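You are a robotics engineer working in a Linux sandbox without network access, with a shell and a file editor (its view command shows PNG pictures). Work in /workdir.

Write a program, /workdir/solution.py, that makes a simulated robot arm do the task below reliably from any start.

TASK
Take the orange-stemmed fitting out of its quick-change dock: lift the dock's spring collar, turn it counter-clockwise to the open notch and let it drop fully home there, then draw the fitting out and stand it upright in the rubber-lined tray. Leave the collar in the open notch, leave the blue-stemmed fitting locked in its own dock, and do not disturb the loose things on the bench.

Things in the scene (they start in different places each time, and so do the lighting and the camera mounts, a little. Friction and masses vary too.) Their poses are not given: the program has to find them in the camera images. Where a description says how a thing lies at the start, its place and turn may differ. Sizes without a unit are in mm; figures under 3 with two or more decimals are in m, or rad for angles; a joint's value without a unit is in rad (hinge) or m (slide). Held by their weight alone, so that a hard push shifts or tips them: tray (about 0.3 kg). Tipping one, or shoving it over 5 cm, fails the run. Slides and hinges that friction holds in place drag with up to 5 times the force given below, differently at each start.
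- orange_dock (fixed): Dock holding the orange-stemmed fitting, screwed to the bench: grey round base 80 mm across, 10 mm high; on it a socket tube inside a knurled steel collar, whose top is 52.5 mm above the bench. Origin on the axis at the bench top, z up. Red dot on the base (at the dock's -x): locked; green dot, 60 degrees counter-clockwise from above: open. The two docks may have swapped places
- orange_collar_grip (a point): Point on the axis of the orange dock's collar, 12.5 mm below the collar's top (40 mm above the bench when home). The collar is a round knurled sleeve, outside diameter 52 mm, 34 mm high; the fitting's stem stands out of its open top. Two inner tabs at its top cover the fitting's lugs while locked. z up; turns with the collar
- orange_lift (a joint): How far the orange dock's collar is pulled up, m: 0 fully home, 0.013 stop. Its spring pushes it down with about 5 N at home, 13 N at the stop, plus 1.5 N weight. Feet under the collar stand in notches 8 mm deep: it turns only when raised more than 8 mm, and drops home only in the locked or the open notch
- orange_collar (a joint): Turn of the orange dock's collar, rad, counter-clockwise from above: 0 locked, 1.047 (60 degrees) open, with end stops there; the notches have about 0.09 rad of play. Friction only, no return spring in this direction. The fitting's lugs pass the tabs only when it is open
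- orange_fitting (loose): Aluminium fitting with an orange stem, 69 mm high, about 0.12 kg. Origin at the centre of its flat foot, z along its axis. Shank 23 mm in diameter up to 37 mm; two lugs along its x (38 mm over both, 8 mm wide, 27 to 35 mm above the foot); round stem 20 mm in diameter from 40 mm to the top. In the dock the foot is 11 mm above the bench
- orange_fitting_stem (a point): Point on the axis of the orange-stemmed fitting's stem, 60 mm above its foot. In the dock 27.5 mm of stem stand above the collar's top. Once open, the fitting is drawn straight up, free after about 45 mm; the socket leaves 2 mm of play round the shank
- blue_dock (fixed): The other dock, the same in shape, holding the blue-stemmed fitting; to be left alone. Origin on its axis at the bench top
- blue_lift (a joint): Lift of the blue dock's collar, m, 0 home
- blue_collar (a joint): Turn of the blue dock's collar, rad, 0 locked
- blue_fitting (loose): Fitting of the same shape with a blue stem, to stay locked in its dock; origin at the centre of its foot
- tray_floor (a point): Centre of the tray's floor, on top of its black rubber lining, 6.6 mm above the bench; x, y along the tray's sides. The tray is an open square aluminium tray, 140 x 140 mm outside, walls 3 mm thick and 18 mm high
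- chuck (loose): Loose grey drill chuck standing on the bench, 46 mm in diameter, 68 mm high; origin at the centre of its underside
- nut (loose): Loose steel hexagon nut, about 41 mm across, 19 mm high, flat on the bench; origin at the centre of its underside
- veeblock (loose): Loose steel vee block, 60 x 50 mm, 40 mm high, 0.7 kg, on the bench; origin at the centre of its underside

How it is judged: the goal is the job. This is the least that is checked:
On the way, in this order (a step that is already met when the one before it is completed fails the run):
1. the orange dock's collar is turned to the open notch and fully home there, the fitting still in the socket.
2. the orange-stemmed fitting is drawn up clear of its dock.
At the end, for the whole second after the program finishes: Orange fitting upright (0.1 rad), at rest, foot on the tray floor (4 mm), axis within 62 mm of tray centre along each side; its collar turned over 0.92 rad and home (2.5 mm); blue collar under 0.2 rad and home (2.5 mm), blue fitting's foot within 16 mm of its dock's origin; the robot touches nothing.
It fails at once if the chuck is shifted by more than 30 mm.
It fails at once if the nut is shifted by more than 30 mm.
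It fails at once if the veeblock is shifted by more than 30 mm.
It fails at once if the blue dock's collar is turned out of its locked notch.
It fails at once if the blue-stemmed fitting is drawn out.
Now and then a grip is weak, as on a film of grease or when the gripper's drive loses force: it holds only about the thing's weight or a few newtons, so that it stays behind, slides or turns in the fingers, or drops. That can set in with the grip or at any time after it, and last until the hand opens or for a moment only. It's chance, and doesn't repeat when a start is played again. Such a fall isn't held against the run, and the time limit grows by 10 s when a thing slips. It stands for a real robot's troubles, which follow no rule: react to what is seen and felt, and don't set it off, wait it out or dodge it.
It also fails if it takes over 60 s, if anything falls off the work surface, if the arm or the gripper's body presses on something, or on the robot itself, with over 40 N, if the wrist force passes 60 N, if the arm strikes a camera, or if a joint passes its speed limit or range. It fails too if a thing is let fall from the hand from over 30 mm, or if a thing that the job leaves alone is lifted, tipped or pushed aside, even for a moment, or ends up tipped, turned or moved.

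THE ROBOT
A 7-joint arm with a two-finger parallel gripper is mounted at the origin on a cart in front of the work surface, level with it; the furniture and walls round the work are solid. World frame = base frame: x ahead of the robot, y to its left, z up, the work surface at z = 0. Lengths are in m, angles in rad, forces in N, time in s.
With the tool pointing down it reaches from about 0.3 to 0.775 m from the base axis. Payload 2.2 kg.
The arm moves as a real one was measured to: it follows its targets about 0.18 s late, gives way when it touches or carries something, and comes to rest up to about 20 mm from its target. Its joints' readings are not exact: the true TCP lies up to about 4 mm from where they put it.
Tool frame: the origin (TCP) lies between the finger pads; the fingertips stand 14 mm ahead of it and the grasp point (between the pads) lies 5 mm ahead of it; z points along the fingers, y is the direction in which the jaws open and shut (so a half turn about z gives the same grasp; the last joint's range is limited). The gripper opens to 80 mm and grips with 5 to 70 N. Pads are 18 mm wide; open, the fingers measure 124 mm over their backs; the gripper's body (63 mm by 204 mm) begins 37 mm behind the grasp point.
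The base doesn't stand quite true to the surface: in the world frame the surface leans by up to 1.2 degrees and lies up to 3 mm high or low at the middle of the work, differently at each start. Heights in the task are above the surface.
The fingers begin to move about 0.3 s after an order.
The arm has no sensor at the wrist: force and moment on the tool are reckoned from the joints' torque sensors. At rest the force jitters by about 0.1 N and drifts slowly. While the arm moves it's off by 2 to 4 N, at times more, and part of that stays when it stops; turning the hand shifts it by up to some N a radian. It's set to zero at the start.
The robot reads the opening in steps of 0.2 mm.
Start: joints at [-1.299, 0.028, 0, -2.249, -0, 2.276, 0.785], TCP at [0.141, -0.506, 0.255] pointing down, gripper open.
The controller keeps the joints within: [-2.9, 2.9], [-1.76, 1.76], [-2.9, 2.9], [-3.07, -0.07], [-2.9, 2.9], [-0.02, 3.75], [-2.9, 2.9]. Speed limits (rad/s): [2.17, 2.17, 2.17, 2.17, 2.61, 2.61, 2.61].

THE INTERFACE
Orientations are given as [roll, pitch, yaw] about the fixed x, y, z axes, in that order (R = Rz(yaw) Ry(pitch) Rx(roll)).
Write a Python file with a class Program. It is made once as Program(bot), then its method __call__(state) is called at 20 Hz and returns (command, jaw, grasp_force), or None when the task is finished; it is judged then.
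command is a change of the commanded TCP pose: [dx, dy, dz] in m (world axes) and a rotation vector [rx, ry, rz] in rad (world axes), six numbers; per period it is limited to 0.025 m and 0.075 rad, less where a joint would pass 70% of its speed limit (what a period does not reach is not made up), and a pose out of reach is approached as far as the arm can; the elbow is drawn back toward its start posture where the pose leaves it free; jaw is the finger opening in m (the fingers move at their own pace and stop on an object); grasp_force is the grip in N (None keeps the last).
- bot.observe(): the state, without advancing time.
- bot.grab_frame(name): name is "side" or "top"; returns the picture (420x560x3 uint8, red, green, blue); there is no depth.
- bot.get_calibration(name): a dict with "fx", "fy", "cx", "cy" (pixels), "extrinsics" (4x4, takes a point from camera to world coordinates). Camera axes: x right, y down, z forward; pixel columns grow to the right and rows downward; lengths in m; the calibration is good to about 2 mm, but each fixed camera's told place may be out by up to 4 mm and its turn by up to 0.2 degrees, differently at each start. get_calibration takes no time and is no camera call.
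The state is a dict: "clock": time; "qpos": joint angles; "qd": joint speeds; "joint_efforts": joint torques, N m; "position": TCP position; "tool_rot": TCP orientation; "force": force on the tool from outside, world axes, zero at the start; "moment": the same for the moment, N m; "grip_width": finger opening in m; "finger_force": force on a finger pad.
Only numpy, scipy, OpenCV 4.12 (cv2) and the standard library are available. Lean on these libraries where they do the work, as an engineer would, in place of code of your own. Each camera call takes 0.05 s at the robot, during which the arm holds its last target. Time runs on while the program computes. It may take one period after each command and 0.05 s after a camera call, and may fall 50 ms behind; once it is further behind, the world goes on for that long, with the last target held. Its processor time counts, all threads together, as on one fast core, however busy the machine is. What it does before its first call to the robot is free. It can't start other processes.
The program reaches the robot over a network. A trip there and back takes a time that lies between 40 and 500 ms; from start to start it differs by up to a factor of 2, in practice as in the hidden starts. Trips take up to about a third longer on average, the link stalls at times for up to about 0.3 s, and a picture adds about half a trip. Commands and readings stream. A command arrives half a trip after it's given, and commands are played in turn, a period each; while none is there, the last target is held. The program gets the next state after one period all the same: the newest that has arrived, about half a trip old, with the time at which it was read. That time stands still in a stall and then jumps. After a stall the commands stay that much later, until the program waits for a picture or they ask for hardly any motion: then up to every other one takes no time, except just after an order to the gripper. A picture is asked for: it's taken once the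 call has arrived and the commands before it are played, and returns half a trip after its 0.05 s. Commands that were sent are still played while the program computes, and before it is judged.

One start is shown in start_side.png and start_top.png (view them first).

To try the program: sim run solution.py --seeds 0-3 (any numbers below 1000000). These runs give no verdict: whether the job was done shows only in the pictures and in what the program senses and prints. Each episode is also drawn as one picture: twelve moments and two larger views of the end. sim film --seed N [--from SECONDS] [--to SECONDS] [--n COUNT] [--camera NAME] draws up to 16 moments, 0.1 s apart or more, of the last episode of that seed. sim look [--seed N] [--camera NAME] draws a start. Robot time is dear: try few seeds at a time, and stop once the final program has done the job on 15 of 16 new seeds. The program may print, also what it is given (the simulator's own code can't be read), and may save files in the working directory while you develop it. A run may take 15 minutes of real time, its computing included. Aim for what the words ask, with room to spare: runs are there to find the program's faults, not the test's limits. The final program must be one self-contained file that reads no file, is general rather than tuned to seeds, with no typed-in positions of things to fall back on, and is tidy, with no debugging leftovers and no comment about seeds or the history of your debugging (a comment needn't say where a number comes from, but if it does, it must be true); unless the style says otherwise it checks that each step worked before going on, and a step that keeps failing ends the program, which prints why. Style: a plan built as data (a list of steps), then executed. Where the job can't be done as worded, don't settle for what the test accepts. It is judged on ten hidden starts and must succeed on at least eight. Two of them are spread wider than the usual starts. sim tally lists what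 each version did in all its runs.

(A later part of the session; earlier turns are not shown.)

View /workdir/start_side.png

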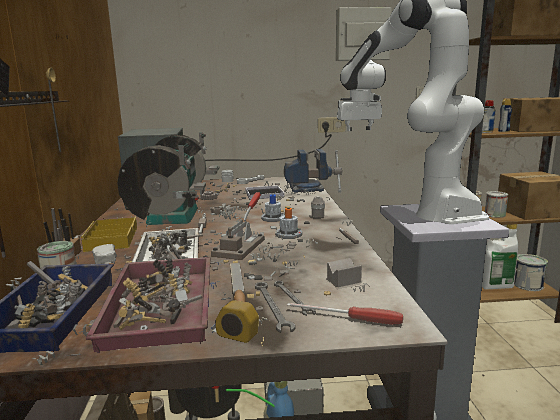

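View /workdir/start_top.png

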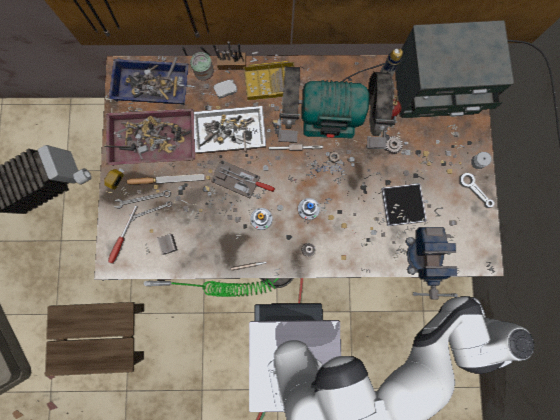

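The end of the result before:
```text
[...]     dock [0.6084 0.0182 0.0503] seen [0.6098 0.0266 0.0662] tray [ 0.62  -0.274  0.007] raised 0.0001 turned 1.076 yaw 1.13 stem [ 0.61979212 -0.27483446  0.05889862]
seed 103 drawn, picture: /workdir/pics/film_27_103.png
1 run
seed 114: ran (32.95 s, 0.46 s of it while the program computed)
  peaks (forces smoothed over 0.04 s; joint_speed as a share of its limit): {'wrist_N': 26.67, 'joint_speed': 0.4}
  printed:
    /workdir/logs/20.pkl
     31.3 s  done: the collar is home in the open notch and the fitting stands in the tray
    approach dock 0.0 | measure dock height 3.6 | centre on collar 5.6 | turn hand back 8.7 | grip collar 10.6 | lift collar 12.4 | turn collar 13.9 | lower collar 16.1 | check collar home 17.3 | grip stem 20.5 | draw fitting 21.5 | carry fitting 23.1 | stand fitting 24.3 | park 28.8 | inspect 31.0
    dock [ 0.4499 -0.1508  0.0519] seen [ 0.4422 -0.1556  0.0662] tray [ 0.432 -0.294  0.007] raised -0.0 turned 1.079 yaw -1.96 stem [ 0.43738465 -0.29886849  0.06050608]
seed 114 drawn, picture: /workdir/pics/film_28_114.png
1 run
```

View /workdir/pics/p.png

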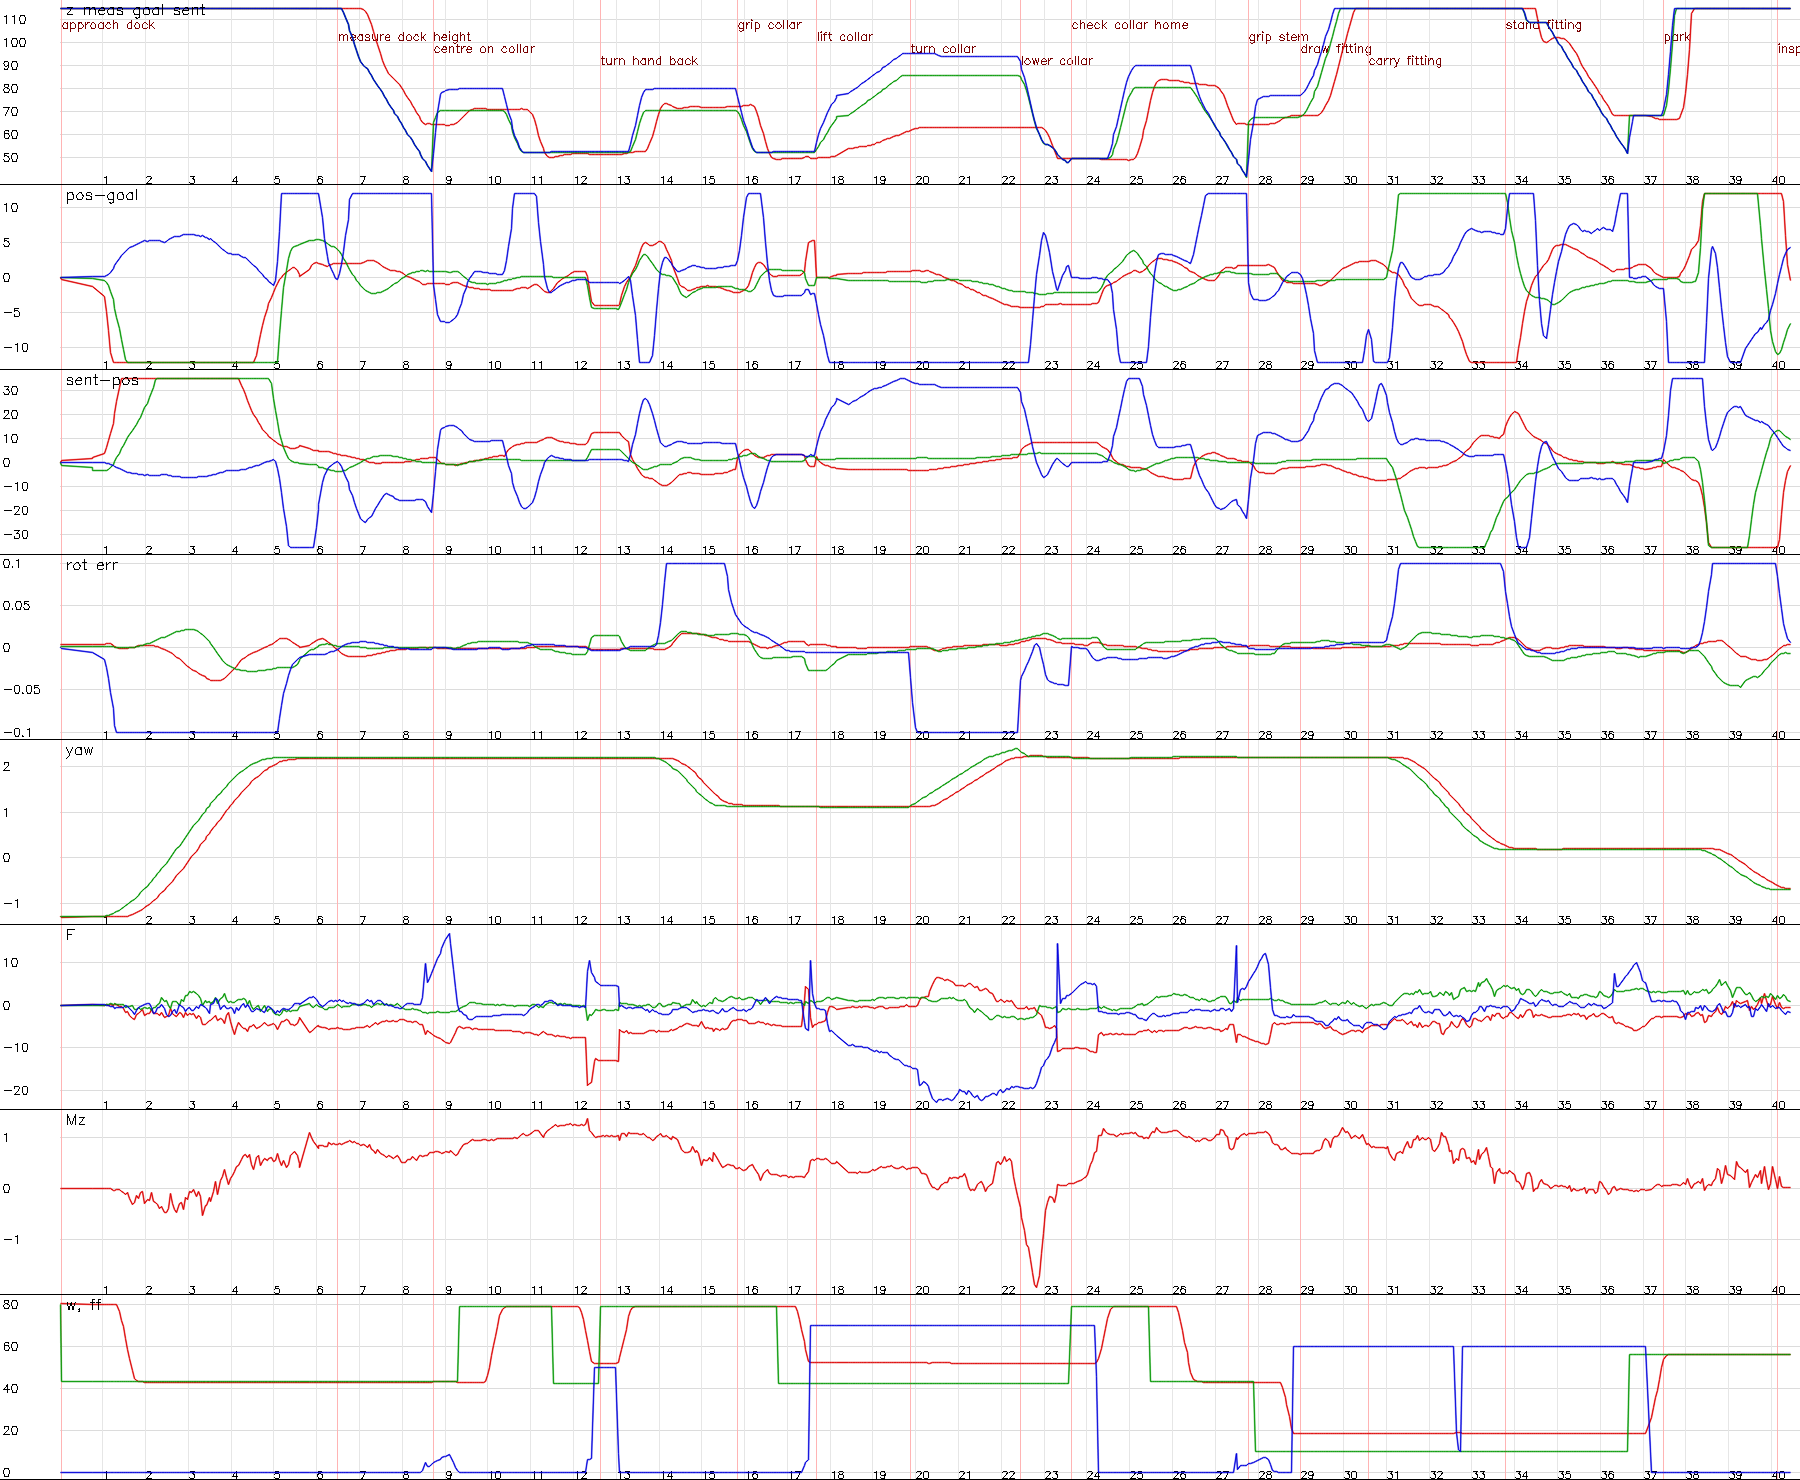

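```bash
cd /workdir; sed -i 's/j.dock+=0.017/j.dock+=-0.013/' dev.py; sim run dev.py --seeds 114
```

```bash
cd /workdir; wc -l solution.py; awk 'length>120' solution.py; sed -n '/^# -* the job/,$p' solution.py
```

```text
seed 114: ran (36.56 s, 0.47 s of it while the program computed)
  peaks (forces smoothed over 0.04 s; joint_speed as a share of its limit): {'wrist_N': 25.87, 'joint_speed': 0.41}
  printed:
    /workdir/logs/21.pkl
      4.7 s  'measure dock height' failed: the collar's top is not where the cameras put it; going on with 'centre on stem'
     35.0 s  done: the collar is home in the open notch and the fitting stands in the tray
    approach dock 0.0 | measure dock height 3.5 | centre on stem 4.7 | measure dock height 8.2 | centre on collar 9.9 | turn hand back 13.0 | grip collar 15.0 | lift collar 16.2 | turn collar 17.8 | lower collar 20.0 | check collar home 21.0 | grip stem 24.3 | draw fitting 25.3 | carry fitting 27.1 | stand fitting 28.4 | park 32.6 | inspect 34.7
    dock [ 0.4498 -0.152   0.0514] seen [ 0.4422 -0.1556  0.0662] tray [ 0.432 -0.294  0.007] raised 0.0004 turned 1.093 yaw -1.96 stem [ 0.43655905 -0.29965216  0.06003415]
seed 114 drawn, picture: /workdir/pics/film_29_114.png
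1 run
```

```text
1010 solution.py
# ---------------------------------------------------------------------------- the job

Lying = namedtuple("Lying", "heading slope")    # of the line from a fallen fitting's foot to its stem


def body_clearance(centre, yaw, obstacles):
    """Distance in plan between the gripper's body and the nearest obstacle point; negative inside it."""
    offsets = obstacles - centre
    gaps = np.abs(np.c_[offsets @ heading(yaw), offsets @ heading(yaw + np.pi / 2)]) - BODY_HALF
    return (np.linalg.norm(np.maximum(gaps, 0), axis=1) + np.minimum(gaps.max(axis=1), 0)).min(initial=1.0)


class Job:
    """The steps of the plan, and what they have found out so far."""

    TRAVEL_HEIGHT = 0.21
    COLLAR_OVERLAP = 0.0125     # fingertips below the collar's top: the palm stays 6 mm above the stem
    FEELER_OPENING = 0.043      # the fingertips clear the stem and land on the collar's rim
    COLLAR_OPENING = 0.079
    DOCK_PITCHES = np.arange(-3, 4) * 0.15    # the collar is round: the hand may lean off a neighbour

    def __init__(self, bot, arm):
        self.bot, self.arm = bot, arm
        self.parked = arm.goal
        self.scene = None           # the first top view
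        self.dock = None            # centre of the orange collar's top, when home
        self.seen_dock = None       # the same axis, as the top camera alone puts it
        self.tray = None            # centre of the tray's floor
        self.tall = self.blue_stem = None         # points for the hand's body to keep clear of
        self.locked_yaw = self.open_yaw = None    # the hand's yaw before and after the turn
        self.dock_pitch = 0.0       # the hand's lean at the dock
        self.first_pinch = None     # a direction, and the dock's place along it
        self.unloaded = 0.0         # vertical force reading of the free hand
        self.home_height = None     # TCP height when it holds the collar at home
        self.collar_raised = 0.0    # how far the collar rests above home
        self.collar_turned = 0.0    # how far the hand has turned while holding it
        self.tcp_over_foot = None   # TCP height over the foot of the upright, held fitting
        self.standing_pitch = 0.0   # the hand's pitch at which the held fitting is upright
        self.set_down_at = None     # where the hand last stood the fitting
        self.stem = self.lying = None             # the fitting, as last seen

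    def view(self, name):
        return View(self.bot.grab_frame(name), self.bot.get_calibration(name))

    @property
    def bench_height(self):
        return self.dock[2] - COLLAR_TOP

    @property
    def leans_far(self):
        return abs(self.standing_pitch) > self.DOCK_PITCHES.max() + 0.01

    def over_dock(self, fingertips_above_collar):
        """TCP position on the dock's axis."""
        return self.dock + UP * (FINGERTIP + fingertips_above_collar)

    def pull(self):
        """Downward force on the hand that was not there before it gripped."""
        return self.unloaded - self.arm.mean("force")[2]

    def check_way_down_free(self):
        require(self.pull() > -12, "the hand strikes something on its way down")

    def sink_to(self, point):
        """Bring the open fingers down round a thing, to an exact height."""
        arm, watch = self.arm, self.check_way_down_free
        self.unloaded = arm.mean("force")[2]
        yield from arm.move(point, speed=0.04, watch=watch)
        yield from arm.wait_until(lambda: arm.position[2] < point[2] + 0.001, 0.7, watch)
        arm.trimmed = arm.EXACT
        miss = yield from arm.settle(0.003, 1.5, watch)
        require(miss < 0.006, "the fingers do not get to their place")

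    def room(self, centre, yaw):
        """Clearance of the hand's body; the blue stem counts less, being just lower than it."""
        return min(body_clearance(centre, yaw, self.tall), body_clearance(centre, yaw, self.blue_stem) + 0.02)

    def choose_attitude(self, centre, sweep=0.0, pitches=(0.0,)):
        """A yaw and pitch from which the hand can turn by `sweep` at `centre`, clear of its neighbours."""
        step = np.radians(5)
        count = int(np.ceil(sweep / step)) + 1
        natural = azimuth(centre) - sweep / 2
        yaws = natural + step * np.arange(-12, 24 + count)
        busy = clutter(self.scene, centre, yaws)
        choices = []
        for pitch in pitches:
            room = np.array([self.room(centre + 0.06 * np.tan(pitch) * heading(yaw), yaw) for yaw in yaws])
            cost = 100 * np.maximum(0.016 - room, 0) + 30 * np.maximum(0.035 - room, 0) + busy
            worst = np.lib.stride_tricks.sliding_window_view(cost, count).max(axis=1)
            choices += [(value + 0.1 * abs(yaw - natural) + 4 * abs(pitch), yaw, pitch)
                        for value, yaw in zip(worst, yaws)]
        return min(choices)[1:]

    # Finding the dock.

    def survey(self):
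        yield from self.arm.tick()
        self.scene = top = self.view("top")
        self.dock = find_dock(top, self.view("side"))
        self.seen_dock = top.at_height(find_stem(top, COLLAR_TOP).pixel, COLLAR_TOP + STEM_EXPOSED / 2)
        self.tray = find_tray(top)
        self.tall, self.blue_stem = find_obstacles(top, self.dock)
        self.locked_yaw, self.dock_pitch = self.choose_attitude(self.dock, COLLAR_TURN + 0.1, self.DOCK_PITCHES)
        self.open_yaw = self.locked_yaw + COLLAR_TURN

    def approach_dock(self):
        arm = self.arm
        arm.trimmed, arm.jaw = arm.FREE, self.FEELER_OPENING
        yield from arm.move(np.r_[self.dock[:2], self.TRAVEL_HEIGHT], self.open_yaw, self.dock_pitch,
                            speed=0.3, path=arc)
        yield from arm.move(self.over_dock(0.052), speed=0.12)
        miss = yield from arm.settle(0.007, 2.0)
        require(miss < 0.010, "the hand does not get over the dock")

    def feel_collar(self):
        """Height of the collar's top, felt with the fingertips either side of the stem."""
        height = yield from self.arm.touch_down(self.over_dock(-0.015)[2])
        require(height is not None, "the fingertips miss the collar's top")
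        return height - FINGERTIP

    def measure_dock_height(self):
        yield from self.arm.move(self.over_dock(0.022), speed=0.04)
        top = yield from self.feel_collar()
        require(abs(top - self.dock[2]) < 0.014, "the collar's top is not where the cameras put it")
        self.dock[2] = top

    def pinch(self, diameter, force):
        """Grip a part of the dock. The hand gives way sideways, which shows the axis along the jaws."""
        arm = self.arm
        arm.trimmed = arm.HELD
        yield from arm.grip(diameter, force)
        jaw_axis = heading(arm.yaw + np.pi / 2)
        along = arm.position @ jaw_axis
        self.dock += jaw_axis * (along - self.dock @ jaw_axis)
        return jaw_axis, along

    def centre_on_stem(self):
        """Coarse centring, for when the cameras are too far out for the fingers to find the collar."""
        arm = self.arm
        arm.relax()
        yield from arm.open(self.COLLAR_OPENING)
        arm.trimmed = arm.FREE
        yield from self.sink_to(self.over_dock(0.012))
        yield from self.pinch(STEM_DIAMETER, 40)
        yield from arm.open(self.FEELER_OPENING)
        arm.trimmed = arm.FREE

    # Opening the collar.

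    def open_above_collar(self, yaw):
        """Lift off first: a fingertip resting on the collar would walk the hand aside as it opens."""
        arm = self.arm
        arm.trimmed = arm.FREE
        yield from arm.move(self.over_dock(self.collar_raised + 0.006), speed=0.05)
        yield from arm.rise_above(self.over_dock(self.collar_raised + 0.001)[2])
        yield from arm.open(self.COLLAR_OPENING)
        yield from arm.move(yaw=yaw)
        yield from arm.settle(0.005, 1.0)

    def straddle_and_grip(self, force):
        yield from self.sink_to(self.over_dock(self.collar_raised - self.COLLAR_OVERLAP))
        self.unloaded = self.arm.mean("force")[2]
        return (yield from self.pinch(COLLAR_DIAMETER, force))

    def centre_on_collar(self):
        yield from self.open_above_collar(self.open_yaw)
        self.first_pinch = yield from self.straddle_and_grip(50)

    def turn_hand_back(self):
        arm = self.arm
        yield from arm.open(self.COLLAR_OPENING)
        if self.dock_pitch:    # a leaning hand strays too much to turn beside the collar
            yield from self.open_above_collar(self.locked_yaw)
        else:
            arm.trimmed = arm.FREE
            yield from arm.move(np.r_[self.dock[:2], arm.goal[2]], self.locked_yaw)

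    def line_up_again(self):
        yield from self.open_above_collar(self.locked_yaw)

    def grip_collar(self):
        arm = self.arm
        second_pinch = yield from self.straddle_and_grip(70)
        axes, alongs = zip(self.first_pinch, second_pinch)
        self.dock[:2] = np.linalg.solve(np.array(axes)[:, :2], alongs)
        arm.goal = np.r_[arm.position[:2], arm.goal[2]]
        self.home_height = arm.position[2] - self.collar_raised

    def collar_lift(self):
        return self.arm.position[2] - self.home_height

    def check_collar_held(self):
        require(self.arm.holds(COLLAR_DIAMETER) and self.collar_lift() < COLLAR_STROKE + 0.007,
                "the collar has slipped from the fingers")

    def lift_collar(self):
        arm = self.arm
        while (self.collar_lift() < COLLAR_STROKE - 0.002 and self.pull() < 30
               and arm.goal[2] < self.home_height + 0.09):
            speed = 0.03 if self.collar_lift() < 0.001 else 0.014
            arm.goal = arm.goal + UP * speed * PERIOD
            yield from arm.tick(self.check_collar_held)
        yield from arm.wait(0.15, self.check_collar_held)
        require(self.collar_lift() > NOTCH_DEPTH + 0.002, "the collar does not come up")
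        require(self.pull() > 5, "the collar has stayed behind")

    def turn_collar(self):
        """Turn until the end stop is felt, then lean on it lightly."""
        arm = self.arm
        start, turned_before = arm.yaw, self.collar_turned
        unloaded = arm.twist()
        while unloaded - arm.twist() < 1.5 and arm.attitude[0] < start + COLLAR_TURN + 0.25:
            near_stop = turned_before + arm.attitude[0] - start > COLLAR_TURN
            speed = 0.3 if near_stop else turn_rate(0.7, self.dock_pitch)
            arm.attitude = arm.attitude + (speed * PERIOD, 0)
            if self.pull() > 24:
                arm.trim[2] -= 0.008 * PERIOD    # no need to pull harder against the stop
            yield from arm.tick(self.check_collar_held)
            self.collar_turned = turned_before + arm.yaw - start
        arm.attitude = np.array([arm.yaw + 0.04, self.dock_pitch])
        require(self.collar_turned > COLLAR_TURN - 0.15, "the collar stops short of the open notch")

    def lower_collar(self):
        """Let the spring take the collar down; the next step feels whether it got home."""
        arm = self.arm
        yield from arm.move_to_height(self.home_height + 0.006, speed=0.05)
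        yield from arm.move_to_height(self.home_height - 0.002, speed=0.015)
        yield from arm.wait_until(lambda: self.collar_lift() < 0.001, 0.5)

    def let_go_and_feel_collar(self):
        arm = self.arm
        arm.relax()
        yield from arm.open(self.COLLAR_OPENING)
        arm.trimmed = arm.FREE
        yield from arm.move(self.over_dock(NOTCH_DEPTH + 0.008), speed=0.05)
        yield from arm.rise_above(self.over_dock(NOTCH_DEPTH + 0.002)[2])
        yield from arm.open(self.FEELER_OPENING)
        self.collar_raised = (yield from self.feel_collar()) - self.dock[2]

    def check_collar_home(self):
        yield from self.let_go_and_feel_collar()
        require(abs(self.collar_raised) < 0.002, f"the collar rests {self.collar_raised * 1000:.1f} mm above home",
                resume="line up again")

    # Moving the fitting.

    def grip_stem_at(self, foot_height):
        arm = self.arm
        arm.trimmed = arm.HELD
        yield from arm.grip(STEM_DIAMETER, 60)
        self.unloaded = arm.mean("force")[2]
        self.tcp_over_foot = arm.position[2] - foot_height
        self.standing_pitch = arm.attitude[1]

    def grip_stem(self):
        yield from self.arm.move_to_height(self.arm.goal[2] + 0.003)    # just off the collar's top
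        yield from self.grip_stem_at(self.bench_height + FOOT_IN_DOCK)

    def check_fitting_held(self):
        require(self.arm.holds(STEM_DIAMETER), "the fitting has slipped from the fingers")

    def draw_fitting(self):
        arm = self.arm
        start = arm.position[2]

        def watch():
            risen = arm.position[2] - start
            require(arm.holds(STEM_DIAMETER), "the fitting has slipped from the fingers",
                    resume="check collar home" if risen < 0.035 else None)
            require(risen > 0.015 or arm.firm(), "the grip has gone weak", resume="lower fitting to regrip")
            require(self.pull() < 18, "the fitting is held back", resume="lower fitting to unlock")

        arm.trimmed = arm.FREE
        yield from arm.move_to_height(start + 0.07, speed=0.045, watch=watch)
        yield from arm.rise_above(start + 0.055, watch)

    def lower_fitting(self):
        """Let a fitting that is still in its socket back down."""
        arm = self.arm
        yield from arm.move(self.over_dock(0.004), speed=0.05)
        down = yield from arm.wait_until(lambda: arm.position[2] < self.over_dock(0.015)[2], 1.5)
        require(down, "the fitting does not go back down")
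        yield from arm.wait(0.2)

    def placing_yaw(self):
        """The hand's yaw over the tray; one that leans far points away from the base, give or take."""
        if not self.leans_far:
            return self.choose_attitude(self.tray, pitches=[self.standing_pitch])[0]
        # Each sense of lean has its own span of turns that keeps the last joint in range.
        if self.standing_pitch > 0:
            outward, turns = azimuth(self.tray) + np.pi, np.radians(np.arange(-90, -19, 10))
        else:
            outward, turns = azimuth(self.tray), np.radians(np.arange(-30, 51, 10))

        def cost(turn):
            back = -heading(azimuth(self.tray) + turn)
            room = min(self.room(self.tray + distance * back, outward + turn) for distance in (0.03, 0.08, 0.13))
            return 100 * max(0.04 - room, 0) + abs(turn + np.radians(50))

        return outward + min(turns, key=cost)

    def carry_fitting(self):
        """Carry it just above the low things on the bench, or above the tall ones if any is in the way."""
        arm = self.arm
        arm.trimmed = arm.FREE
        path = line(arm.goal[:2], self.tray[:2], np.linspace(0, 1, 40)[:, None])
        gap = np.linalg.norm(path[:, None] - self.tall[None, :, :2], axis=2).min(initial=1.0)
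        low = gap > 0.055 and not self.leans_far
        height = self.bench_height + self.tcp_over_foot + (0.105 if low else 0.16)
        yield from arm.move_to_height(height, speed=0.1, watch=self.check_fitting_held)
        yield from arm.rise_above(height - 0.02, self.check_fitting_held)
        yield from arm.move(np.r_[self.tray[:2], height], self.placing_yaw(), self.standing_pitch,
                            watch=self.check_fitting_held)

    def stand_fitting(self):
        arm = self.arm
        standing = self.bench_height + TRAY_FLOOR + self.tcp_over_foot
        yield from arm.move_to_height(standing + 0.045, speed=0.09, watch=self.check_fitting_held)
        miss = yield from arm.settle(0.008, 1.5, self.check_fitting_held)
        require(miss < 0.02, "the hand does not get over the tray", resume="carry fitting")
        height = yield from arm.touch_down(standing - 0.03, watch=self.check_fitting_held)
        require(height is not None, "the fitting does not meet the tray's floor", resume="carry fitting")
        self.set_down_at = arm.position
        yield from arm.open(0.056)

    def park(self):
        """Take the open hand up and out of the cameras' way."""
        arm = self.arm
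        arm.relax()
        arm.trimmed = arm.FREE
        yield from arm.open(max(arm.jaw, 0.04))
        yield from arm.move_to_height(max(self.TRAVEL_HEIGHT, arm.goal[2]))
        yaw = arm.attitude[0] + azimuth(self.parked) - azimuth(arm.goal)
        yield from arm.move(self.parked, yaw, 0.0, speed=0.3, path=arc)

    def locate_fitting(self):
        """The middle of the stem and, if the fitting lies, how it lies (else None)."""
        top = self.view("top")
        stem = find_stem(top, 0.04)
        camera_error = np.r_[self.dock[:2] - self.seen_dock[:2], 0]

        def stem_at(z):
            return top.at_height(stem.pixel, z) + camera_error

        standing = stem_at(self.bench_height + TRAY_FLOOR + STEM_MIDDLE)
        if self.set_down_at is not None and np.linalg.norm((standing - self.set_down_at)[:2]) < 0.015:
            return standing, None    # had it toppled, the stem would be far from where it was let go
        flat = self.bench_height + SHANK_DIAMETER / 2
        direction, shank_contrast = find_shank(top, self.scene, top.at_height(stem.pixel, flat))
        _, seen = match_in_side(top, stem, self.view("side"), -0.01, 0.13)
        if seen is None:
            return (standing, None) if shank_contrast < 15 else (stem_at(flat), Lying(direction, 0.0))
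        if seen[2] > self.bench_height + (0.034 if shank_contrast < 15 else 0.046):
            return stem_at(seen[2]), None
        foot = seen - STEM_MIDDLE * heading(direction)
        rise = seen[2] - flat - (TRAY_FLOOR if np.linalg.norm((foot - self.tray)[:2]) < TRAY_SIDE / 2 else 0)
        slope = np.arcsin(rise / STEM_MIDDLE) if rise > 0.008 else 0.0
        return stem_at(seen[2] if slope else flat), Lying(direction, slope)

    def inspect(self):
        yield from self.arm.wait(0.3)
        self.stem, self.lying = self.locate_fitting()
        self.set_down_at = None
        require(self.lying is None, "the fitting lies on its side", resume="make room for hand")
        in_dock = (np.linalg.norm((self.stem - self.dock)[:2]) < 0.01
                   and self.stem[2] < self.dock[2] + STEM_EXPOSED / 2 + 0.01)
        require(not in_dock, "the fitting is back in its dock", resume="return to dock")
        require(np.linalg.norm((self.stem - self.tray)[:2]) < 0.045, "the fitting stands outside the tray's middle",
                resume="pick up standing fitting")

    def hover_over(self, point, yaw, pitch, opening):
        arm = self.arm
        arm.trimmed, arm.jaw = arm.FREE, opening
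        yield from arm.move(np.r_[point[:2], self.TRAVEL_HEIGHT], yaw, pitch, speed=0.3, path=arc)
        yield from arm.wait(0.2)
        self.unloaded = arm.mean("force")[2]
        yield from arm.move(point, speed=0.12, watch=self.check_way_down_free)
        miss = yield from arm.settle(0.003, 2.0, self.check_way_down_free)
        require(miss < 0.008, "the hand does not get over the fitting")

    def pick_up_standing_fitting(self):
        yield from self.hover_over(self.stem + UP * 0.045, *self.choose_attitude(self.stem), 0.056)
        yield from self.sink_to(self.stem + UP * (GRASP_POINT + 0.002))
        yield from self.grip_stem_at(self.stem[2] - STEM_MIDDLE)

    def yaw_along_fitting(self):
        """Of the two equal grasps of a lying fitting, the one in the wrist's range: its yaw and sense."""
        turn = wrap(self.lying.heading - azimuth(self.stem) - 3 * np.pi / 4) + 3 * np.pi / 4
        if turn < 3 * np.pi / 4:
            return azimuth(self.stem) + turn, 1
        return azimuth(self.stem) + turn - np.pi, -1

    def make_room_for_hand(self):
        """If a dock or a tall thing is where the hand must lean, pull the fitting back by its shank."""
        arm = self.arm
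        along = heading(self.lying.heading)
        obstacles = np.vstack([self.tall, self.blue_stem, self.dock])

        def free(point):
            return body_clearance(point, self.lying.heading, obstacles) > 0.022

        to_shank = (0.013 - STEM_MIDDLE) * along
        shift = next((s for s in np.arange(0, 0.12, 0.02) if free(self.stem + (0.055 - s) * along)), 0)
        if shift == 0 or not free(self.stem + to_shank):
            return
        shank = self.stem + to_shank
        yield from self.hover_over(shank + UP * 0.04, self.yaw_along_fitting()[0], 0.0, 0.050)
        yield from arm.touch_down(self.bench_height)
        arm.trimmed = arm.HELD
        yield from arm.grip(SHANK_DIAMETER, 40)
        arm.trimmed = arm.FREE
        yield from arm.move(arm.goal - (shift + 0.01) * along + UP * 0.002, speed=0.08)
        yield from arm.touch_down(self.bench_height)
        require(arm.holds(SHANK_DIAMETER), "the fitting has slipped from the fingers")
        self.stem = np.r_[(arm.position - to_shank)[:2], self.bench_height + SHANK_DIAMETER / 2]
        self.lying = Lying(self.lying.heading, 0.0)
        yield from arm.open(0.050)
        yield from arm.move_to_height(0.10)

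    def pick_up_lying_fitting(self):
        """Grip the stem with the hand leaning over its end, so that a quarter turn stands it up."""
        arm = self.arm
        direction, slope = self.lying
        yaw, sense = self.yaw_along_fitting()
        wrist_too_far = np.hypot(*self.stem[:2]) + 0.14 * np.cos(direction - azimuth(self.stem)) > 0.75
        lean = np.radians(25 if wrist_too_far else 40)
        tcp = self.stem + 0.002 * heading(direction) - GRASP_POINT * tool_rotation((yaw, sense * lean)).apply(UP)
        yield from self.hover_over(tcp + UP * 0.04, yaw, sense * lean, 0.044)
        yield from arm.touch_down(tcp[2] + (0.003 if slope else -0.012))    # a propped-up stem is off the bench
        arm.trimmed = arm.HELD
        yield from arm.grip(STEM_DIAMETER, 60)
        self.tcp_over_foot = STEM_MIDDLE + GRASP_POINT
        self.standing_pitch = sense * (lean + slope - np.pi / 2)


# ---------------------------------------------------------------------------- the plan

DONE = "done"
MAX_FAILURES = 3
# After a step comes the next in the list, or else `then`; after a failure, `on_failure`.
Step = namedtuple("Step", "name action on_failure then", defaults=[None])
PLAN = [
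    Step("survey", Job.survey, "survey"),
    Step("approach dock", Job.approach_dock, "approach dock"),
    Step("measure dock height", Job.measure_dock_height, "centre on stem"),
    Step("centre on collar", Job.centre_on_collar, "centre on stem"),
    Step("turn hand back", Job.turn_hand_back, "feel collar again"),
    Step("grip collar", Job.grip_collar, "feel collar again"),
    Step("lift collar", Job.lift_collar, "feel collar again"),
    Step("turn collar", Job.turn_collar, "feel collar again"),
    Step("lower collar", Job.lower_collar, "feel collar again"),
    Step("check collar home", Job.check_collar_home, "check collar home"),
    Step("grip stem", Job.grip_stem, "check collar home"),
    Step("draw fitting", Job.draw_fitting, "park"),
    Step("carry fitting", Job.carry_fitting, "park"),
    Step("stand fitting", Job.stand_fitting, "park"),
    Step("park", Job.park, "park"),
    Step("inspect", Job.inspect, "inspect", then=DONE),
    # Reached only after a failure.
    Step("centre on stem", Job.centre_on_stem, "centre on stem", then="measure dock height"),
    Step("lower fitting to regrip", Job.lower_fitting, "lower fitting to regrip", then="check collar home"),
    Step("lower fitting to unlock", Job.lower_fitting, "lower fitting to unlock", then="feel collar again"),
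    Step("feel collar again", Job.let_go_and_feel_collar, "feel collar again"),
    Step("line up again", Job.line_up_again, "feel collar again", then="grip collar"),
    Step("return to dock", Job.approach_dock, "return to dock", then="check collar home"),
    Step("pick up standing fitting", Job.pick_up_standing_fitting, "park", then="carry fitting"),
    Step("make room for hand", Job.make_room_for_hand, "park"),
    Step("pick up lying fitting", Job.pick_up_lying_fitting, "park", then="carry fitting"),
]


class Program:
    def __init__(self, bot):
        self.arm = Arm(bot.observe())
        self.job = Job(bot, self.arm)
        self.run = self.execute(PLAN)

    def report(self, text):
        print(f"{self.arm.state['clock']:5.1f} s  {text}")

    def execute(self, plan):
        names = [step.name for step in plan]
        failures = Counter()
        name = names[0]
        while name != DONE:
            index = names.index(name)
            step = plan[index]
            try:
                yield from step.action(self.job)
                name = step.then or names[index + 1]
            except StepFailed as failure:
                failures[step.name] += 1
                if failures[step.name] > MAX_FAILURES:
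                    self.report(f"giving up, '{step.name}' keeps failing: {failure}")
                    return
                name = failure.resume or step.on_failure
                self.report(f"'{step.name}' failed: {failure}; going on with '{name}'")
        self.report("done: the collar is home in the open notch and the fitting stands in the tray")

    def __call__(self, state):
        self.arm.update(state)
        try:
            next(self.run)
        except StopIteration:
            return None
        return self.arm.command()
```

```bash
cd /workdir; python3 - <<'E'
s=open('part_b.py').read()
def rep(a,b,n=1):
    global s
    assert s.count(a)==n,(a,s.count(a)); s=s.replace(a,b)
rep('require(self.arm.holds(STEM_DIAMETER), "the fitting has slipped from the fingers")','require(self.arm.holds(STEM_DIAMETER), "the fitting has slipped from the fingers", resume="park")')
rep('if risen < 0.035 else None)','if risen < 0.035 else "park")')
rep('"the fitting is held back", resume="lower fitting to unlock")','"the fitting is held back")')
rep('Job.draw_fitting, "park")','Job.draw_fitting, "lower fitting to unlock")')
rep('Job.carry_fitting, "park")','Job.carry_fitting, "carry fitting")')
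rep('Job.stand_fitting, "park")','Job.stand_fitting, "carry fitting")')
rep(', resume="carry fitting")',')',2)
open('part_b.py','w').write(s)
E
cat part_a.py part_b.py > solution.py; sim run solution.py --seeds 1000-1003
```

```text
seed 1000: ran (35.82 s, 0.45 s of it while the program computed)
  peaks (forces smoothed over 0.04 s; joint_speed as a share of its limit): {'wrist_N': 25.55, 'joint_speed': 0.46}
  printed:
     34.1 s  done: the collar is home in the open notch and the fitting stands in the tray
seed 1001: ran (38.04 s, 0.38 s of it while the program computed)
  peaks (forces smoothed over 0.04 s; joint_speed as a share of its limit): {'wrist_N': 25.47, 'joint_speed': 0.41}
  printed:
     36.3 s  done: the collar is home in the open notch and the fitting stands in the tray
seed 1002: ran (33.15 s, 0.45 s of it while the program computed)
  peaks (forces smoothed over 0.04 s; joint_speed as a share of its limit): {'wrist_N': 20.85, 'joint_speed': 0.45}
  printed:
     31.5 s  done: the collar is home in the open notch and the fitting stands in the tray
seed 1003: ran (36.68 s, 0.46 s of it while the program computed)
  peaks (forces smoothed over 0.04 s; joint_speed as a share of its limit): {'wrist_N': 21.13, 'joint_speed': 0.4}
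  printed:
     35.0 s  done: the collar is home in the open notch and the fitting stands in the tray
seed 1000 drawn, picture: /workdir/pics/film_33_1000.png
seed 1001 drawn, picture: /workdir/pics/film_33_1001.png
seed 1002 drawn, picture: /workdir/pics/film_33_1002.png
seed 1003 drawn, picture: /workdir/pics/film_33_1003.png
4 run
```

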